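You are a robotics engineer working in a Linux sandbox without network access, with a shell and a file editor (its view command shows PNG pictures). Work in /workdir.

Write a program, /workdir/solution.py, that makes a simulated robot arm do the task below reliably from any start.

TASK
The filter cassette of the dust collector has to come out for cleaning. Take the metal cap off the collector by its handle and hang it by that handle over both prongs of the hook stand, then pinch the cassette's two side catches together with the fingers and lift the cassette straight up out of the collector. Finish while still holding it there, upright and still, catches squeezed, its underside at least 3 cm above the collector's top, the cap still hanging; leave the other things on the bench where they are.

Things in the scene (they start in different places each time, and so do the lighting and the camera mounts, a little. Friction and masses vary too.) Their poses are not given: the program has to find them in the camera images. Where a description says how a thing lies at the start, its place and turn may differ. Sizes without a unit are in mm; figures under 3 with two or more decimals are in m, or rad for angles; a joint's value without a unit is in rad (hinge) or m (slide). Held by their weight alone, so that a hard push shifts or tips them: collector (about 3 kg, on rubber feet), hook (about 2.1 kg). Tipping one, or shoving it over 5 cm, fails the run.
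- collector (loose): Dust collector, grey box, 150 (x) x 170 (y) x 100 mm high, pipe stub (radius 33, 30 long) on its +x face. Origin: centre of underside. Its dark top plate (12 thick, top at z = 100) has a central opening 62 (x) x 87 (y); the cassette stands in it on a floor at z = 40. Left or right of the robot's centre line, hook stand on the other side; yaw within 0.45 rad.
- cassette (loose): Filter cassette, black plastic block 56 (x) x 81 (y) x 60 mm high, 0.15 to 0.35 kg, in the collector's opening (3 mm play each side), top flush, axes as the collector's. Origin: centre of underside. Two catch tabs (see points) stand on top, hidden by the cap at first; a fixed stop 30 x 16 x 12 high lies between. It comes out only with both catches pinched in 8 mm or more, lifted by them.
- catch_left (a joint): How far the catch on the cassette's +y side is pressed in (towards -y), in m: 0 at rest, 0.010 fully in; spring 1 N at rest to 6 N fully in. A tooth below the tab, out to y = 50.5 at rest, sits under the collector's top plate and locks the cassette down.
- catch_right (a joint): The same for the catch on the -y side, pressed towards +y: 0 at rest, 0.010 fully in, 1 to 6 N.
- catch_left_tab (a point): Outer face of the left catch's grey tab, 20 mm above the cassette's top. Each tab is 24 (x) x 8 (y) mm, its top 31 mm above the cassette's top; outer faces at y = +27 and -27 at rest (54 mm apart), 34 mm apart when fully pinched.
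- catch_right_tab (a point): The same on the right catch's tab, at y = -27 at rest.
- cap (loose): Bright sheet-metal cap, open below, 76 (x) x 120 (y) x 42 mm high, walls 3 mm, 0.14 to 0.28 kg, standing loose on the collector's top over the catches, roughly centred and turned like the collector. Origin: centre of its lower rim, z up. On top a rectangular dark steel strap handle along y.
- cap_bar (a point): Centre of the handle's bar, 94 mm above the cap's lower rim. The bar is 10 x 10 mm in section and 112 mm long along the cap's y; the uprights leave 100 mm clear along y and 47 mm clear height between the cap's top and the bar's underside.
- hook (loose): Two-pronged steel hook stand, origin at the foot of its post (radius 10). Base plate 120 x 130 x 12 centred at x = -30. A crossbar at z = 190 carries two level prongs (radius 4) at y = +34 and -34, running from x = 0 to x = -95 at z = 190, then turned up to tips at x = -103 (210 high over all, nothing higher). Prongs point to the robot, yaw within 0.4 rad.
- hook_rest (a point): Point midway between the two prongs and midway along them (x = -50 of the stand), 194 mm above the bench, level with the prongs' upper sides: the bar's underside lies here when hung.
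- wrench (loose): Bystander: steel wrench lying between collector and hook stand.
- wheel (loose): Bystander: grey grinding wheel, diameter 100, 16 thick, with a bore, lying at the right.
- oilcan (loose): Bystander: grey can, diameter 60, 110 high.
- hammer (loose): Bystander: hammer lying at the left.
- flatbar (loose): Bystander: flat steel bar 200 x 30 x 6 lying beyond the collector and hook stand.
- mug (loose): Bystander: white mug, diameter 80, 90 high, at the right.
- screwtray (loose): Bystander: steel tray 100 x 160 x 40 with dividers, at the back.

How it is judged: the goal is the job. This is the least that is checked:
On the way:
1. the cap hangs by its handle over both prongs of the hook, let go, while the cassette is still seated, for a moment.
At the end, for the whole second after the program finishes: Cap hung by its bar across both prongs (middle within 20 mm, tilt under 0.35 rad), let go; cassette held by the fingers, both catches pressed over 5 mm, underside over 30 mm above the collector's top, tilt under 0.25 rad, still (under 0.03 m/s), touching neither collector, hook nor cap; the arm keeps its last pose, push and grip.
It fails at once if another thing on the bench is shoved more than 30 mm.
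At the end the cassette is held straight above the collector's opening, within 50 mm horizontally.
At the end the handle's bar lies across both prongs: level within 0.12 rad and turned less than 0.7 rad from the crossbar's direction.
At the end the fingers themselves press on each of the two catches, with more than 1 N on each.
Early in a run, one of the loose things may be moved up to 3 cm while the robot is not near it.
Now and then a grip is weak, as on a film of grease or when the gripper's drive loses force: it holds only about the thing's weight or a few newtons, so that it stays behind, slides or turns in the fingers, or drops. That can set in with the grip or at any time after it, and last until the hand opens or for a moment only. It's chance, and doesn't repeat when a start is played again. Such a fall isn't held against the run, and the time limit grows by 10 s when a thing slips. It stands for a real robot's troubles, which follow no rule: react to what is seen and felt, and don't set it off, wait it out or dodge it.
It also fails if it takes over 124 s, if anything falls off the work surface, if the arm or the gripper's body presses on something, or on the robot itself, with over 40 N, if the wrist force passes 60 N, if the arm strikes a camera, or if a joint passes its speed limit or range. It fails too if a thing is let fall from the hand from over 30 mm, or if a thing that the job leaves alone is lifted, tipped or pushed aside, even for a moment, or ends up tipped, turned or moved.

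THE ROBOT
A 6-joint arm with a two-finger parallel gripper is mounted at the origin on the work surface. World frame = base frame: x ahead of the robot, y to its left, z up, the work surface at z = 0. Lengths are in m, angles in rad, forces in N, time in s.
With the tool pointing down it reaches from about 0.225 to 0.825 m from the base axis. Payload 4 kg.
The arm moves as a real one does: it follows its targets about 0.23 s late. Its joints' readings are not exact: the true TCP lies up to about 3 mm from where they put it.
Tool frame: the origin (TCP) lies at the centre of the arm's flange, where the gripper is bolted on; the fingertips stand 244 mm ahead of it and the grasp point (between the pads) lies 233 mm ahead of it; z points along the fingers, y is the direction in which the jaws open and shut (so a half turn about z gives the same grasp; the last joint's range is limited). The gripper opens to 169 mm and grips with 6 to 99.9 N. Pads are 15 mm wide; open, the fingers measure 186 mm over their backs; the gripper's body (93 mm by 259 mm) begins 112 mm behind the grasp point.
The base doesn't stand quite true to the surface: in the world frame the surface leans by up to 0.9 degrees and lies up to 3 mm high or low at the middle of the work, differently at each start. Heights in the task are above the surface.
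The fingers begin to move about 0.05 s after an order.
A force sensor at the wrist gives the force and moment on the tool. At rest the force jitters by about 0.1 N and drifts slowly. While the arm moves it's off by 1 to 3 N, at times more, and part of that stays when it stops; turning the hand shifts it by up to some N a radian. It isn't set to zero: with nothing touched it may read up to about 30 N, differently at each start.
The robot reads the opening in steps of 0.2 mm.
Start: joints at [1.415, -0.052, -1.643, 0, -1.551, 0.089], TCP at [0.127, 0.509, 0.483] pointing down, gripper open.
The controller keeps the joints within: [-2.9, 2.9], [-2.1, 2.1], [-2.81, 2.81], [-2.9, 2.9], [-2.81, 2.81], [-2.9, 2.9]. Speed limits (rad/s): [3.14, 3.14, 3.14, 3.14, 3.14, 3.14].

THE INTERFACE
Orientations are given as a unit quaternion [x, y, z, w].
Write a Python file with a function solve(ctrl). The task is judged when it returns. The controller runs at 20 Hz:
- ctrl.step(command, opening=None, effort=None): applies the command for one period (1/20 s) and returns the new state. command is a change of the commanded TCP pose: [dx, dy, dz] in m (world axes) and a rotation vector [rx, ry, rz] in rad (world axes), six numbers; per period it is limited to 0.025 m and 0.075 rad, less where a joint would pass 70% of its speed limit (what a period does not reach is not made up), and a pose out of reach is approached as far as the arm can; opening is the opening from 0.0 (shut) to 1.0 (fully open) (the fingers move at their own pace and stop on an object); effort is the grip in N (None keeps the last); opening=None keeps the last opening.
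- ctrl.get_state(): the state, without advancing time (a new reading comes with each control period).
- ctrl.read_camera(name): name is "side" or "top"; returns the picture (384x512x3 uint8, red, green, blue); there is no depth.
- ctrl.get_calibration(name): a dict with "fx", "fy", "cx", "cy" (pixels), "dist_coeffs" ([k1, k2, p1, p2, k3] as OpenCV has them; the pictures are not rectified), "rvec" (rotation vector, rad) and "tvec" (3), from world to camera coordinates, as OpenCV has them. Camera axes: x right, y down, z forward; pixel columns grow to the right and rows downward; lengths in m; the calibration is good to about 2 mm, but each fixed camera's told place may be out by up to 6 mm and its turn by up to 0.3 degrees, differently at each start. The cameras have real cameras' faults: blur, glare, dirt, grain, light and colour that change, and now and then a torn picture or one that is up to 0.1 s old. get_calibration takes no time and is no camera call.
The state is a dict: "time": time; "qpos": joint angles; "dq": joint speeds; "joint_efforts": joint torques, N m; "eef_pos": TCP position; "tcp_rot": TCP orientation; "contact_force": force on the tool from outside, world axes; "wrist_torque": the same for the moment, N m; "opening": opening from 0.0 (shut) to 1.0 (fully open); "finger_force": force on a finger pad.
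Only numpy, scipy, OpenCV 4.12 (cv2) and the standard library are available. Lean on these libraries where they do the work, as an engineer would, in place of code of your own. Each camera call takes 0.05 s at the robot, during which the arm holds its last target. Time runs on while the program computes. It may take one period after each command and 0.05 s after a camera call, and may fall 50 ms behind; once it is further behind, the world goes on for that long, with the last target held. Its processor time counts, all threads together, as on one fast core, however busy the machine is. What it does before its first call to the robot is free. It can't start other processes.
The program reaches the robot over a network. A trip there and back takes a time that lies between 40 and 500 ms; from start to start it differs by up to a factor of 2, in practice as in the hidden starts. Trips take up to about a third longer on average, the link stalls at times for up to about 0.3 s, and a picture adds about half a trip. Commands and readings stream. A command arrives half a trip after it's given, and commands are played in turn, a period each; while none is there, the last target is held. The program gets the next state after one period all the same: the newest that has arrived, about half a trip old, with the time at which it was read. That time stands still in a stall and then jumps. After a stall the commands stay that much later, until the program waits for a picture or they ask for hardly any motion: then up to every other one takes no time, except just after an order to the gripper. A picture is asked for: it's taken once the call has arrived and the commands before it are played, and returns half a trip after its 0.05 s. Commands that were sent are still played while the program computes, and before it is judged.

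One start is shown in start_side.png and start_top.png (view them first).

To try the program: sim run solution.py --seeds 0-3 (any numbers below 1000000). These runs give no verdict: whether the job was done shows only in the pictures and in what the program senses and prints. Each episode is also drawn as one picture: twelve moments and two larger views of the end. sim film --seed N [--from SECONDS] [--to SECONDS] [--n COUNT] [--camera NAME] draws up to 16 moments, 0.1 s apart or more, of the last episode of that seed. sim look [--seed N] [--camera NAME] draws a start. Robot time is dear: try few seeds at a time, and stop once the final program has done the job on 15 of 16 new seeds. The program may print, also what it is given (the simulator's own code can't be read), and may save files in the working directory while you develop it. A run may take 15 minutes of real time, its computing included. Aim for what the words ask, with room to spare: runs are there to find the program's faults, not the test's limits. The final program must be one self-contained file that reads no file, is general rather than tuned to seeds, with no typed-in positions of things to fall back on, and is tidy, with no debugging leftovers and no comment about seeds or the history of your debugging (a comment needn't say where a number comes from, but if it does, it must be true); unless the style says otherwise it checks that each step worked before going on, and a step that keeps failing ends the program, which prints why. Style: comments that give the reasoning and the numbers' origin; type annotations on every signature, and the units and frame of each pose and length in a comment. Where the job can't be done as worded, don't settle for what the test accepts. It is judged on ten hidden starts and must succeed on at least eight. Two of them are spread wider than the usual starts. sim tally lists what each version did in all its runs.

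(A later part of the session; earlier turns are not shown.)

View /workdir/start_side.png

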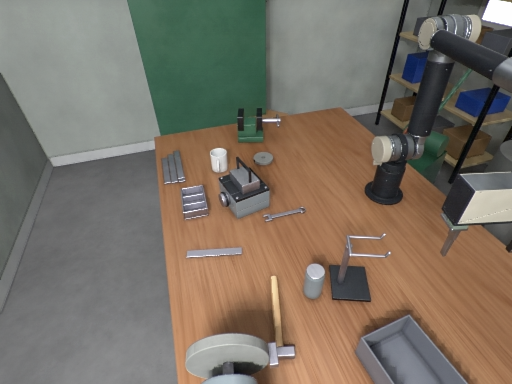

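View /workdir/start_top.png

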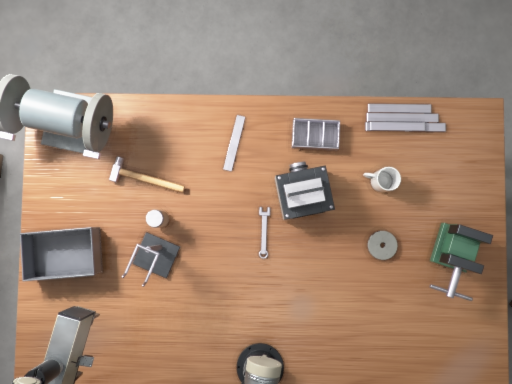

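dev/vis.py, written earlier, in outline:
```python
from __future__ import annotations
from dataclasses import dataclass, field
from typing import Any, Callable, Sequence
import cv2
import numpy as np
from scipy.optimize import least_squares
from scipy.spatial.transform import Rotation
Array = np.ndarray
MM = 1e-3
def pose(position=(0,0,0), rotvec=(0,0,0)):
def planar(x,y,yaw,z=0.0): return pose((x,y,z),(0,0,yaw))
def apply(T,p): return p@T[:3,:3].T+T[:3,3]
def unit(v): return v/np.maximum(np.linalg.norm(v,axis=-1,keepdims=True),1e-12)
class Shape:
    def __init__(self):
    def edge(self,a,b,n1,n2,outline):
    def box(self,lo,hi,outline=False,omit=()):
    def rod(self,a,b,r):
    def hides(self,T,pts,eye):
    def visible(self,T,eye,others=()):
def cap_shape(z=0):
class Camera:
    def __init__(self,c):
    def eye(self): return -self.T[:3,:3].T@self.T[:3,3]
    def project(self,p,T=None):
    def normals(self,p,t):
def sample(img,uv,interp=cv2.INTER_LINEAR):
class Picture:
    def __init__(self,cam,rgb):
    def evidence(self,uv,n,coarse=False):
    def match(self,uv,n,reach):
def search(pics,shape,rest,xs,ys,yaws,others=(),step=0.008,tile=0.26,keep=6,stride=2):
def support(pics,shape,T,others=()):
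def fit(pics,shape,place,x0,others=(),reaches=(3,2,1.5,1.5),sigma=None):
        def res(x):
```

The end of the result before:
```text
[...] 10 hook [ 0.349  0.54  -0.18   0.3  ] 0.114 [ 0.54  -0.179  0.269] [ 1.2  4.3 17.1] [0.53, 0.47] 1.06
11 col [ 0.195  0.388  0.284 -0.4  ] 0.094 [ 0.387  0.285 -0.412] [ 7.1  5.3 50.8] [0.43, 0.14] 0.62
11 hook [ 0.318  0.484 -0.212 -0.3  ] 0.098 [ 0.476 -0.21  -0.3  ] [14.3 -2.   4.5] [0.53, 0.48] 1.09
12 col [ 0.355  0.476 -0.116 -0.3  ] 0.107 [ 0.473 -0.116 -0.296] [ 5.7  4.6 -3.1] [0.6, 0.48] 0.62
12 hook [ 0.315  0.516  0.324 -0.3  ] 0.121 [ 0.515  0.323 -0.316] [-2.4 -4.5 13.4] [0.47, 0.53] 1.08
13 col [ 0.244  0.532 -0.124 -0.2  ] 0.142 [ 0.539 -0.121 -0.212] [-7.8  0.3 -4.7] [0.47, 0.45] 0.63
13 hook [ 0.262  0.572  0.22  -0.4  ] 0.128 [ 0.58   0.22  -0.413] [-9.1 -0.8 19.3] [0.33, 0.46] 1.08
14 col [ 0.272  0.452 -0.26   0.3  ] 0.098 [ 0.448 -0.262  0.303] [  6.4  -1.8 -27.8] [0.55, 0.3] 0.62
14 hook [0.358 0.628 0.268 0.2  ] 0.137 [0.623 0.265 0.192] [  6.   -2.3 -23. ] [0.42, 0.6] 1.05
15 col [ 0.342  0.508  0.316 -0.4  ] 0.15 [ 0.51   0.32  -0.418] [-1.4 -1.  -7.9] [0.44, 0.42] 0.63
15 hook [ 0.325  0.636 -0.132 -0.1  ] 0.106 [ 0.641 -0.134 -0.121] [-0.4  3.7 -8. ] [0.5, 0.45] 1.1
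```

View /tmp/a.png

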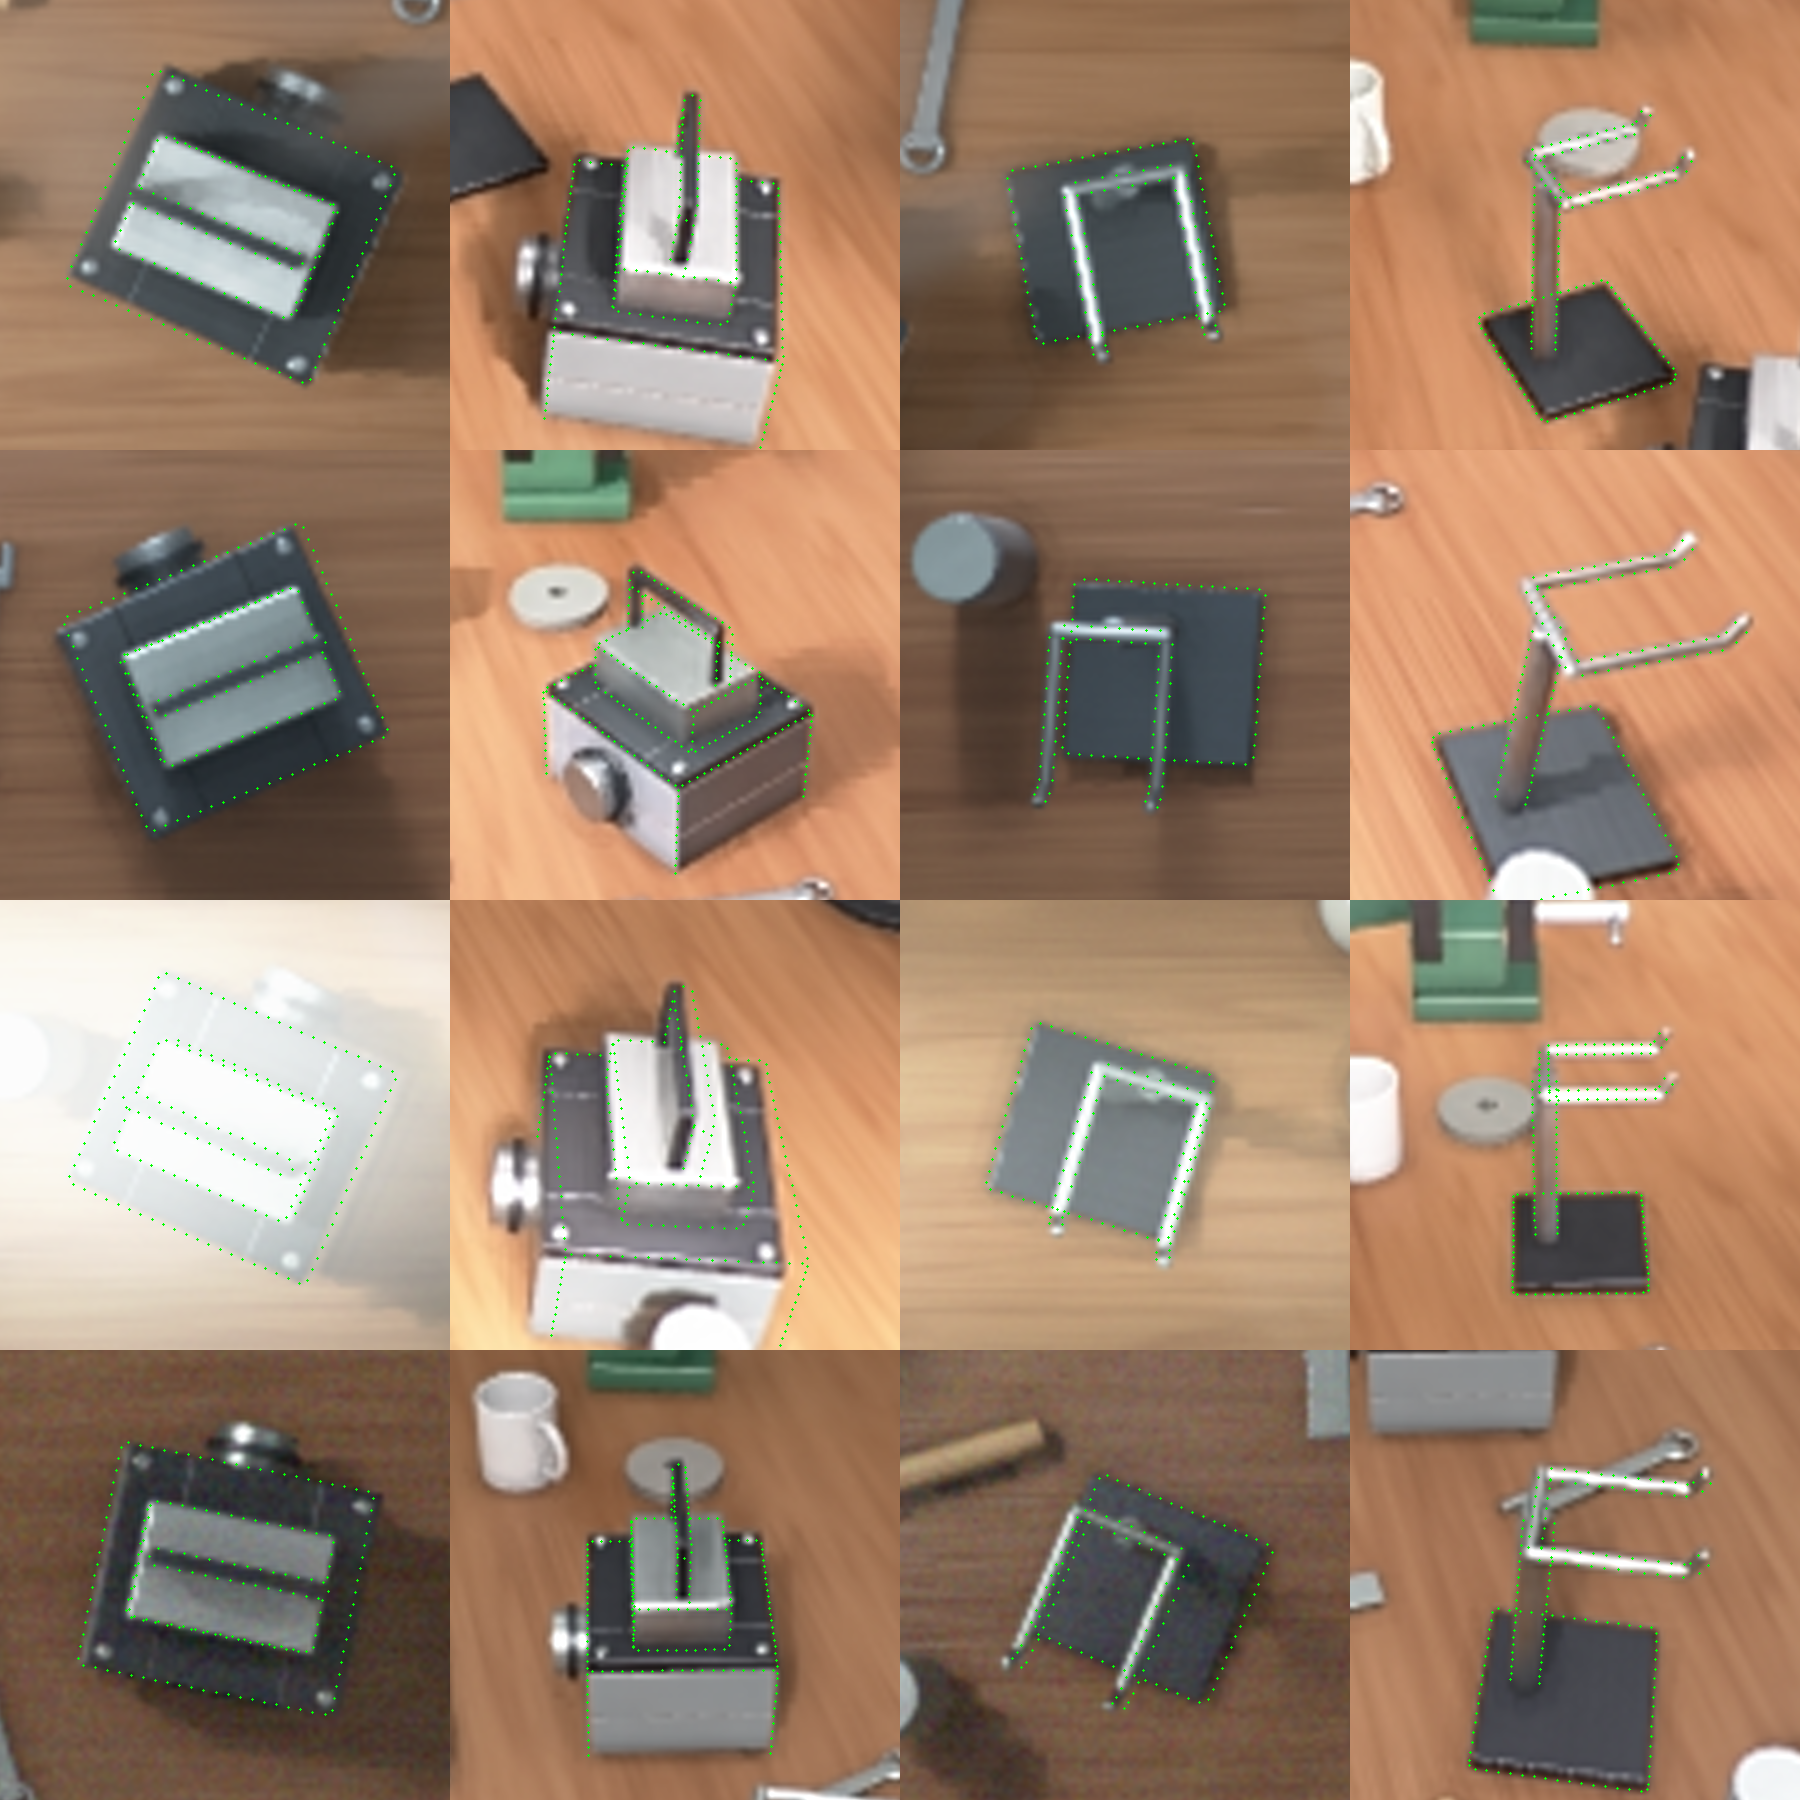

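```bash
cd /workdir; cat > dev/probe1.py <<'E'
import pickle,numpy as np
from scipy.spatial.transform import Rotation as Ro
def solve(ctrl):
    d={'cal':{c:ctrl.get_calibration(c) for c in('side','top')},'shots':[]}
    s=ctrl.get_state(); P=[s['eef_pos'].copy(),Ro.from_quat(s['tcp_rot'])]
    def go(p,yaw,T,o=None):
        R=Ro.from_euler('z',yaw)*Ro.from_euler('x',np.pi)
        dp=np.array(p)-P[0]; dr=(R*P[1].inv()).as_rotvec(); n=int(T*20)
        u=np.linspace(0,1,n+1); u=(1-np.cos(np.pi*u))/2
        for k in np.diff(u):
            P[0]=P[0]+k*dp; ctrl.step(np.r_[k*dp,k*dr],o)
        P[1]=R
        for i in range(10): s=ctrl.step(np.zeros(6))
        d['shots'].append({'side':ctrl.read_camera('side'),'top':ctrl.read_camera('top'),'state':ctrl.get_state()})
    go([0.52,0.22,0.50],np.pi/2,1.8,0.3)
    go([0.52,-0.22,0.50],np.pi/2,1.8)
    go([0.28,0,0.50],0,1.8)
    tag='%05d'%(abs(d['cal']['top']['tvec'][2])*1e7%1e5)
    print(tag,ctrl.get_state()['qpos'].round(2))
    pickle.dump(d,open(f'/workdir/dev/data/hand{tag}.pkl','wb'))
E
sim run dev/probe1.py --seeds 8-13 | grep -v drawn; cd dev;  python3 -c "
from vis import *
import pickle,glob
rows=[]
for f in ['data/hand.pkl']+sorted(glob.glob('data/hand?????.pkl'))[:2]:
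  d=pickle.load(open(f,'rb')); r=[]
  for s in (d['shots'][1:3] if len(d['shots'])==4 else d['shots'][:2]):
    for c in ('top','side'):
      T=np.eye(4);T[:3,:3]=Rotation.from_quat(s['state']['tcp_rot']).as_matrix();T[:3,3]=s['state']['eef_pos']
      sh=Shape().box((-32,-129.5,10),(32,129.5,110))
      r.append(draw(Picture(Camera(d['cal'][c]),s[c]),[(sh,T)],4,62))
  rows.append(np.hstack(r))
cv2.imwrite('/tmp/a.png',np.vstack(rows))
"
```

View /tmp/a.png

```text
seed 8: ran (11.58 s)
  peaks (forces smoothed over 0.04 s; joint_speed as a share of its limit): {'wrist_N': 1.6, 'joint_speed': 0.57}
  printed:
    93583 [ 0.17 -0.69 -2.07 -0.   -1.75  0.17]
seed 9: ran (12.24 s)
  peaks (forces smoothed over 0.04 s; joint_speed as a share of its limit): {'wrist_N': 1.69, 'joint_speed': 0.57}
  printed:
    01608 [ 0.17 -0.69 -2.07 -0.   -1.75  0.17]
seed 10: ran (12.77 s)
  peaks (forces smoothed over 0.04 s; joint_speed as a share of its limit): {'wrist_N': 5.27, 'joint_speed': 0.55}
  printed:
    73006 [ 0.17 -0.69 -2.07 -0.   -1.75  0.17]
seed 11: ran (11.57 s)
  peaks (forces smoothed over 0.04 s; joint_speed as a share of its limit): {'wrist_N': 2.1, 'joint_speed': 0.56}
  printed:
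    84990 [ 0.17 -0.69 -2.08 -0.   -1.75  0.17]
seed 12: ran (11.29 s)
  peaks (forces smoothed over 0.04 s; joint_speed as a share of its limit): {'wrist_N': 1.99, 'joint_speed': 0.57}
  printed:
    46642 [ 0.17 -0.69 -2.07 -0.   -1.75  0.17]
seed 13: ran (13.06 s)
  peaks (forces smoothed over 0.04 s; joint_speed as a share of its limit): {'wrist_N': 1.45, 'joint_speed': 0.56}
  printed:
    24248 [ 0.17 -0.69 -2.07 -0.   -1.75  0.17]
6 run
```

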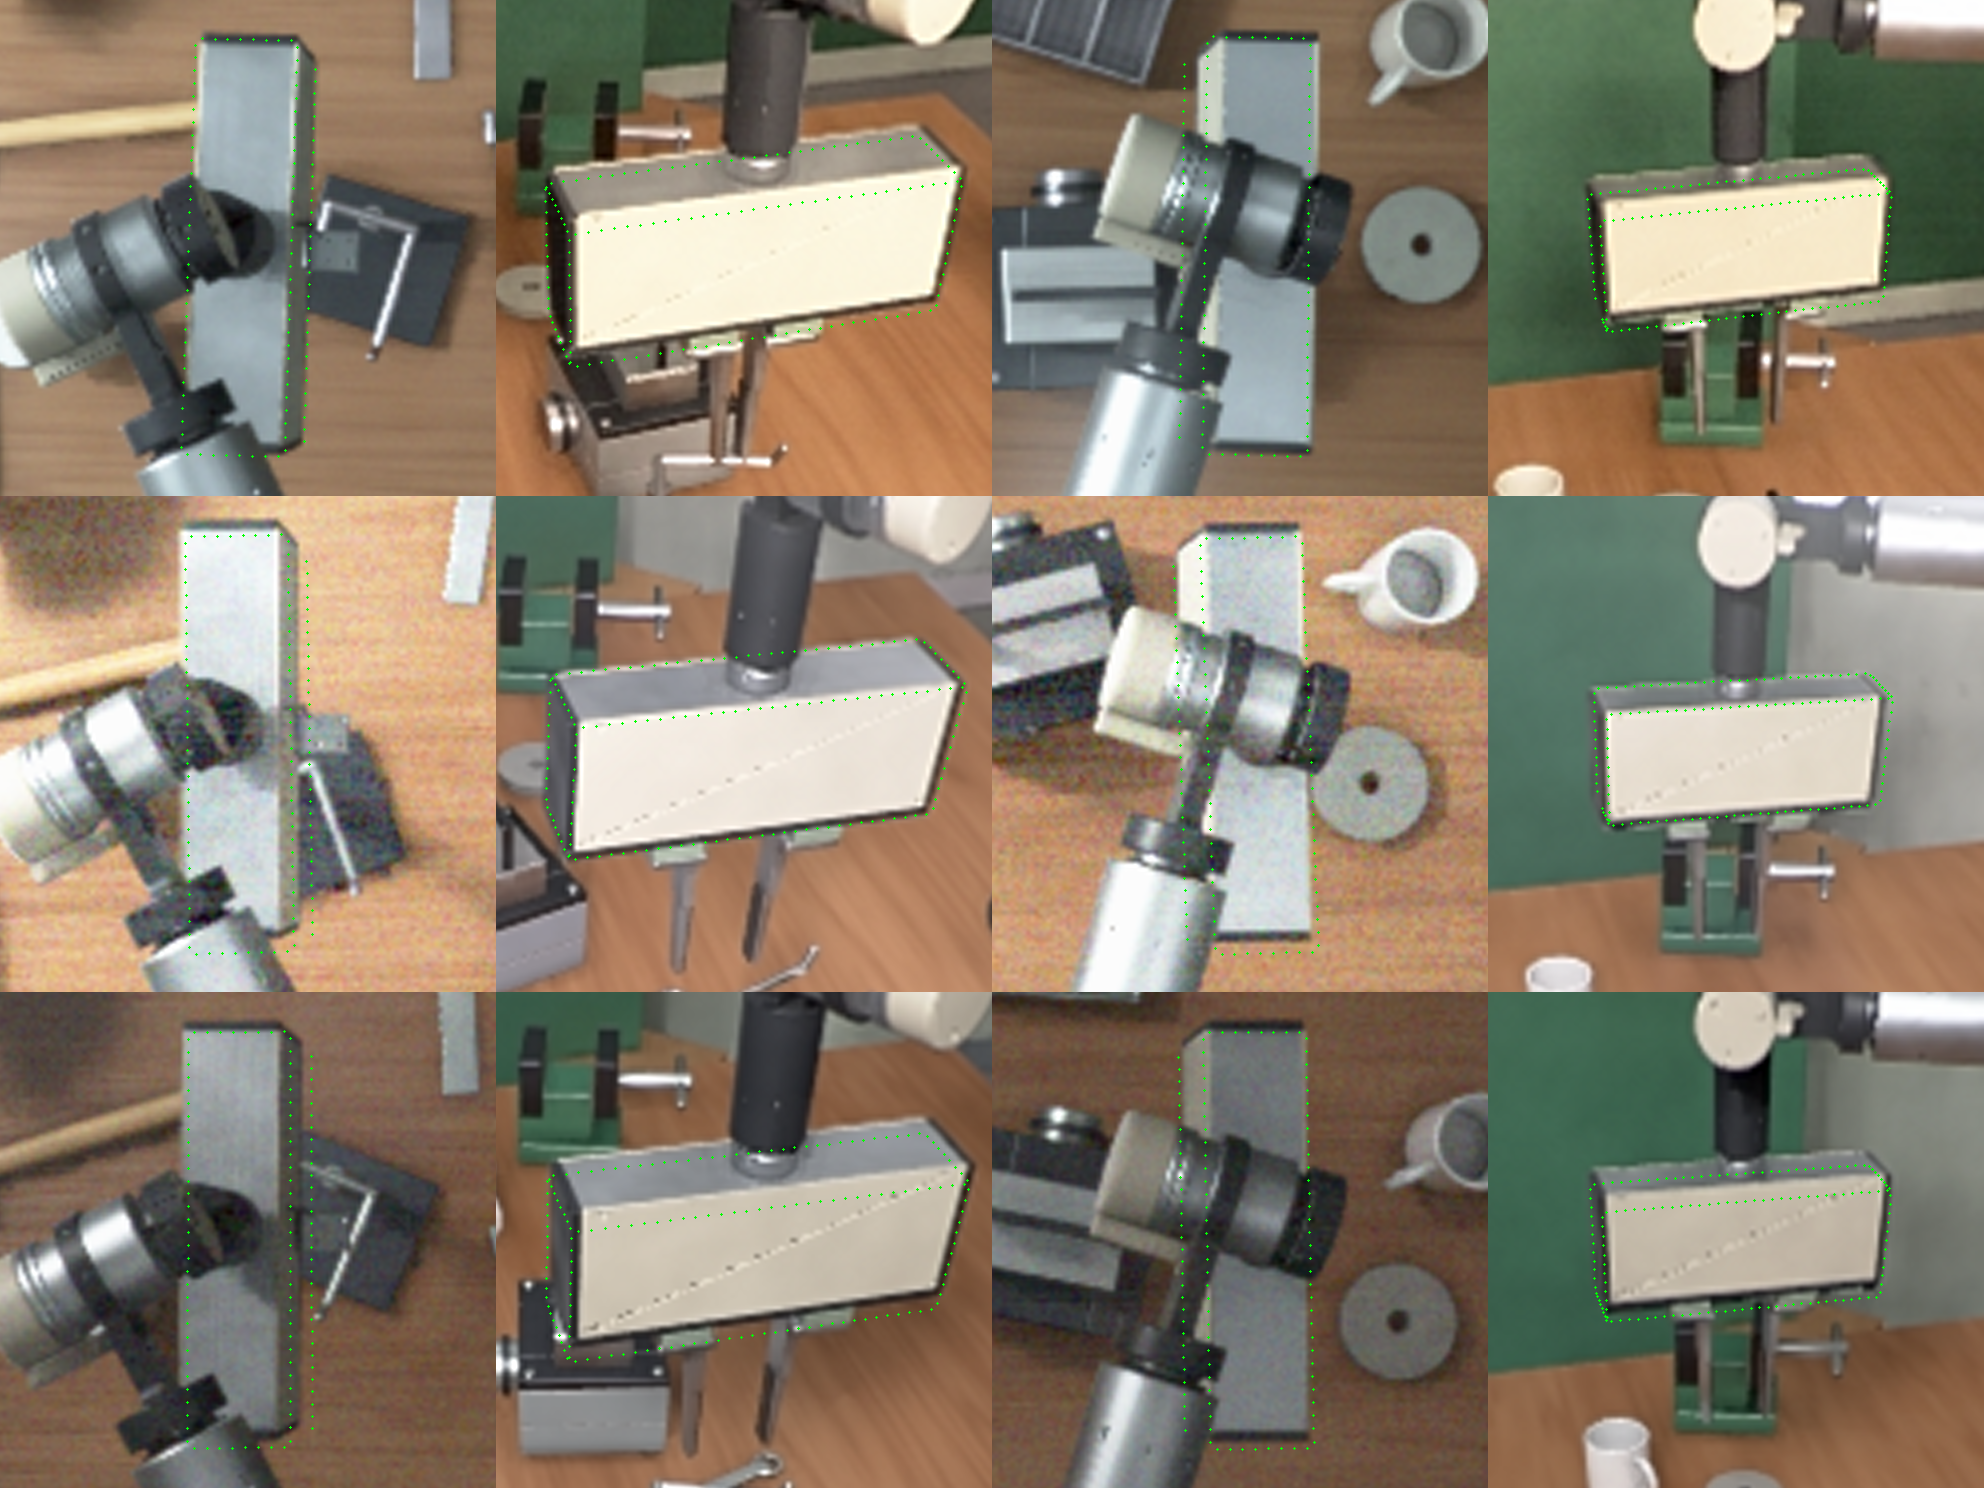

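```bash
cd /workdir/dev; cat >> vis.py <<'E'

@dataclass
class Sighting:
    cam: Any; points: Array; normals: Array; pixels: Array; weights: Array; support: float; keep: Array=None
    def residuals(self,T,camT=None):
        return ((self.cam.project(apply(T,self.points),camT)-self.pixels)*self.normals).sum(1)*self.weights

def observe(pic,shape,T,slack,turn=0.0,others=()):
    cam=pic.cam; p,t=shape.visible(T,cam.eye,others)
    s=np.arange(-slack,slack+0.01,0.5); shifts=np.stack(np.meshgrid(s,s),-1).reshape(-1,2)
    best=(-9,)
    for yaw in np.linspace(-turn,turn,1+2*round(turn/0.025)):
        Ty=planar(T[0,3],T[1,3],yaw)@planar(-T[0,3],-T[1,3],0)@T
        w=apply(Ty,p); uv=cam.project(w); n=cam.normals(w,t@Ty[:3,:3].T)
        sc=pic.evidence(uv[:,None]+shifts,n).mean(0); k=sc.argmax()
        if sc[k]>best[0]: best=(sc[k],uv+shifts[k],n)
    _,uv,n=best
    for reach in (1.5,1.25):
        found,wt=pic.match(uv,n,reach)
        c=(uv-uv.mean(0))/20; basis=np.stack([np.broadcast_to([1.,0],c.shape),np.broadcast_to([0,1.],c.shape),c,c[:,::-1]*[-1,1]],-1)
        A=(basis*n[:,:,None]).sum(1); b=((found-uv)*n).sum(1); x=np.zeros(4)
        for _ in range(4):
            W=wt/(1+((A@x-b)/0.5)**2)
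            x=np.linalg.solve(A.T@(A*W[:,None])+0.5*np.eye(4),A.T@(W*b))
        uv=uv+basis@x
    return Sighting(cam,p,n,found,np.sqrt(W),float(pic.evidence(uv[:,None],n).mean()))

def collector_shape(s):
    s.box((-75,-85,88),(75,85,100),True); s.box((-75,-85,4),(75,85,88),omit=('-z',))
    return s
COLLECTOR=collector_shape(Shape()); CAPPED=collector_shape(cap_shape(100))
def tcp(state):
    T=np.eye(4);T[:3,:3]=Rotation.from_quat(state['tcp_rot']).as_matrix();T[:3,3]=state['eef_pos']; return T
E
cat > t2.py <<'E'
from vis import *
import pickle,glob,time
# hand: top half-width, half-length, z ; bottom half-width, half-length, z ; outer half-length ; x offset
def hand(h):
    wx,wy,z0,bx,by,z1,oy,ox=h
    s=Shape(); A=lambda *v:np.array(v,float); X,Y,Z=np.eye(3)
    def edge(a,b,n1,n2,n):
        for u in (np.arange(n)+.5)/n: s.rows=np.vstack([s.rows,np.r_[a+u*(b-a)+[ox,0,0],unit(b-a),n1,n2,0]])
    for k in (-1,1):
        edge(A(k*wx,-wy,z0),A(k*wx,wy,z0),-Z,k*X,30)
        edge(A(-wx,k*wy,z0),A(wx,k*wy,z0),-Z,-Z,8)
        edge(A(-wx,k*oy,z0),A(wx,k*oy,z0),-Z,-Z,8)
        edge(A(k*bx,-by,z1),A(k*bx,by,z1),k*X,k*X,30)
        for j in (-1,1): edge(A(k*wx,j*wy,z0),A(k*bx,j*by,z1),k*X,k*X,12)
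    return s
def vis_mask(s,T,eye):
    r=s.rows; view=unit(apply(np.linalg.inv(T),eye)-r[:,:3])
    return np.maximum((view*r[:,6:9]).sum(1),(view*r[:,9:12]).sum(1))>0.3
h=np.array([32,124,6,32,124,100,129.5,0])*MM
D=[]
for f in sorted(glob.glob('data/hand*.pkl')):
    d=pickle.load(open(f,'rb')); cams={c:Camera(d['cal'][c]) for c in('top','side')}
    D.append((cams,[(Picture(cams[c],s[c]),tcp(s['state']),c) for s in d['shots'] for c in cams]))
x=np.r_[h,np.zeros(12*len(D))]
def camT(cam,v): return pose(v[:3],v[3:])@cam.told
for it in range(4):
    H=hand(x[:8]); S=[]
    for i,(cams,shots) in enumerate(D):
        for j,c in enumerate(cams): cams[c].T=camT(cams[c],x[8+12*i+6*j:][:6])
        for pic,T,c in shots:
            m=vis_mask(H,T,pic.cam.eye); sub=Shape(); sub.rows=H.rows[m]; sub.visible=lambda *a,r=sub.rows:(r[:,:3],r[:,3:6])
            o=observe(pic,sub,T,6 if it<2 else 2); S.append((o,T,m,8+12*i+6*(c=='side')))
    def res(x):
        P=hand(x[:8]).rows[:,:3]; r=[]
        for o,T,m,k in S:
            o.points=P[m]; r.append(o.residuals(T,camT(o.cam,x[k:k+6])))
        return np.concatenate(r+[x[8:]/np.tile([.004]*3+[.003]*3,2*len(D))])
    sol=least_squares(res,x,x_scale=0.001,max_nfev=4); x=sol.x
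    sd=np.sqrt(np.diag(np.linalg.inv(sol.jac.T@sol.jac)))
    print((x[:8]*1e3).round(2),(sd[:8]*1e3).round(2),np.sqrt(np.mean(sol.fun**2)))
print((x[8:].reshape(-1,12)*1e3).round(1)); print(np.round([o.support for o,*_ in S],2))
H=hand(x[:8]);rows=[]
for cams,shots in D[:3]:
    r=[]
    for pic,T,c in shots[-4:]:
        m=vis_mask(H,T,pic.cam.eye); sub=Shape(); sub.rows=H.rows[m]; sub.visible=lambda *a,r=sub.rows:(r[:,:3],r[:,3:6])
        r.append(draw(pic,[(sub,T)],4,62))
    rows.append(np.hstack(r))
cv2.imwrite('/tmp/a.png',np.vstack(rows))
E
OMP_NUM_THREADS=1 OPENBLAS_NUM_THREADS=1 python3 t2.py
```

View /tmp/a.png

```text
[ 31.26 123.25  -1.32  28.05 124.06  96.39 129.13   1.83] [0.13 0.16 1.24 0.56 0.39 1.38 0.22 0.19] 0.35928781115468683
[ 30.92 123.15  -1.85  27.28 123.98  96.84 129.06   1.88] [0.12 0.16 1.23 0.56 0.4  1.36 0.21 0.18] 0.36803520609294393
[ 30.81 123.17  -1.98  27.18 123.99  96.93 129.08   1.92] [0.12 0.16 1.23 0.57 0.41 1.36 0.21 0.18] 0.3712314729907028
[ 30.75 123.17  -1.94  27.16 123.99  97.02 129.08   1.94] [0.11 0.16 1.23 0.57 0.41 1.36 0.21 0.18] 0.37020273830565004
[[ 1.6 -1.1 -0.7  0.7  2.1  1.5 -3.1  3.2 -6.8  3.   1.4  3.9]
 [-3.3 -5.3  8.7  5.   0.8  5.7 -3.8  4.9 -2.3 -3.9 -0.3 -3.5]
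 [-2.9 -3.5  6.   4.5  0.8  4.8 -1.4 -1.  -6.2  0.4  1.7 -2.1]
 [-2.1 -1.   1.1  0.2 -1.1  4.2 -1.7  1.5 -7.5  0.3 -1.7 -2.9]
 [-0.4 -0.7 -0.3 -0.2  0.5  3.8 -0.4  2.2 -5.7 -2.7  0.5 -1.2]
 [-0.6  1.5  7.4 -1.   1.3  0.4 -6.7 -0.6 -5.8  0.1 -0.8 -1.6]
 [ 1.1 -1.1 -2.7  0.2  1.4  3.6 -1.4 -2.  -1.7  2.6  0.4  0. ]]
[0.38 0.67 0.48 0.68 0.45 0.7  0.4  0.42 0.46 0.69 0.41 0.63 0.41 0.54
 0.47 0.67 0.41 0.67 0.38 0.53 0.44 0.66 0.43 0.68 0.48 0.57 0.39 0.66
 0.42 0.63 0.47 0.53 0.38 0.6  0.36 0.61 0.4  0.5  0.43 0.65 0.43 0.64
 0.49 0.52]
```

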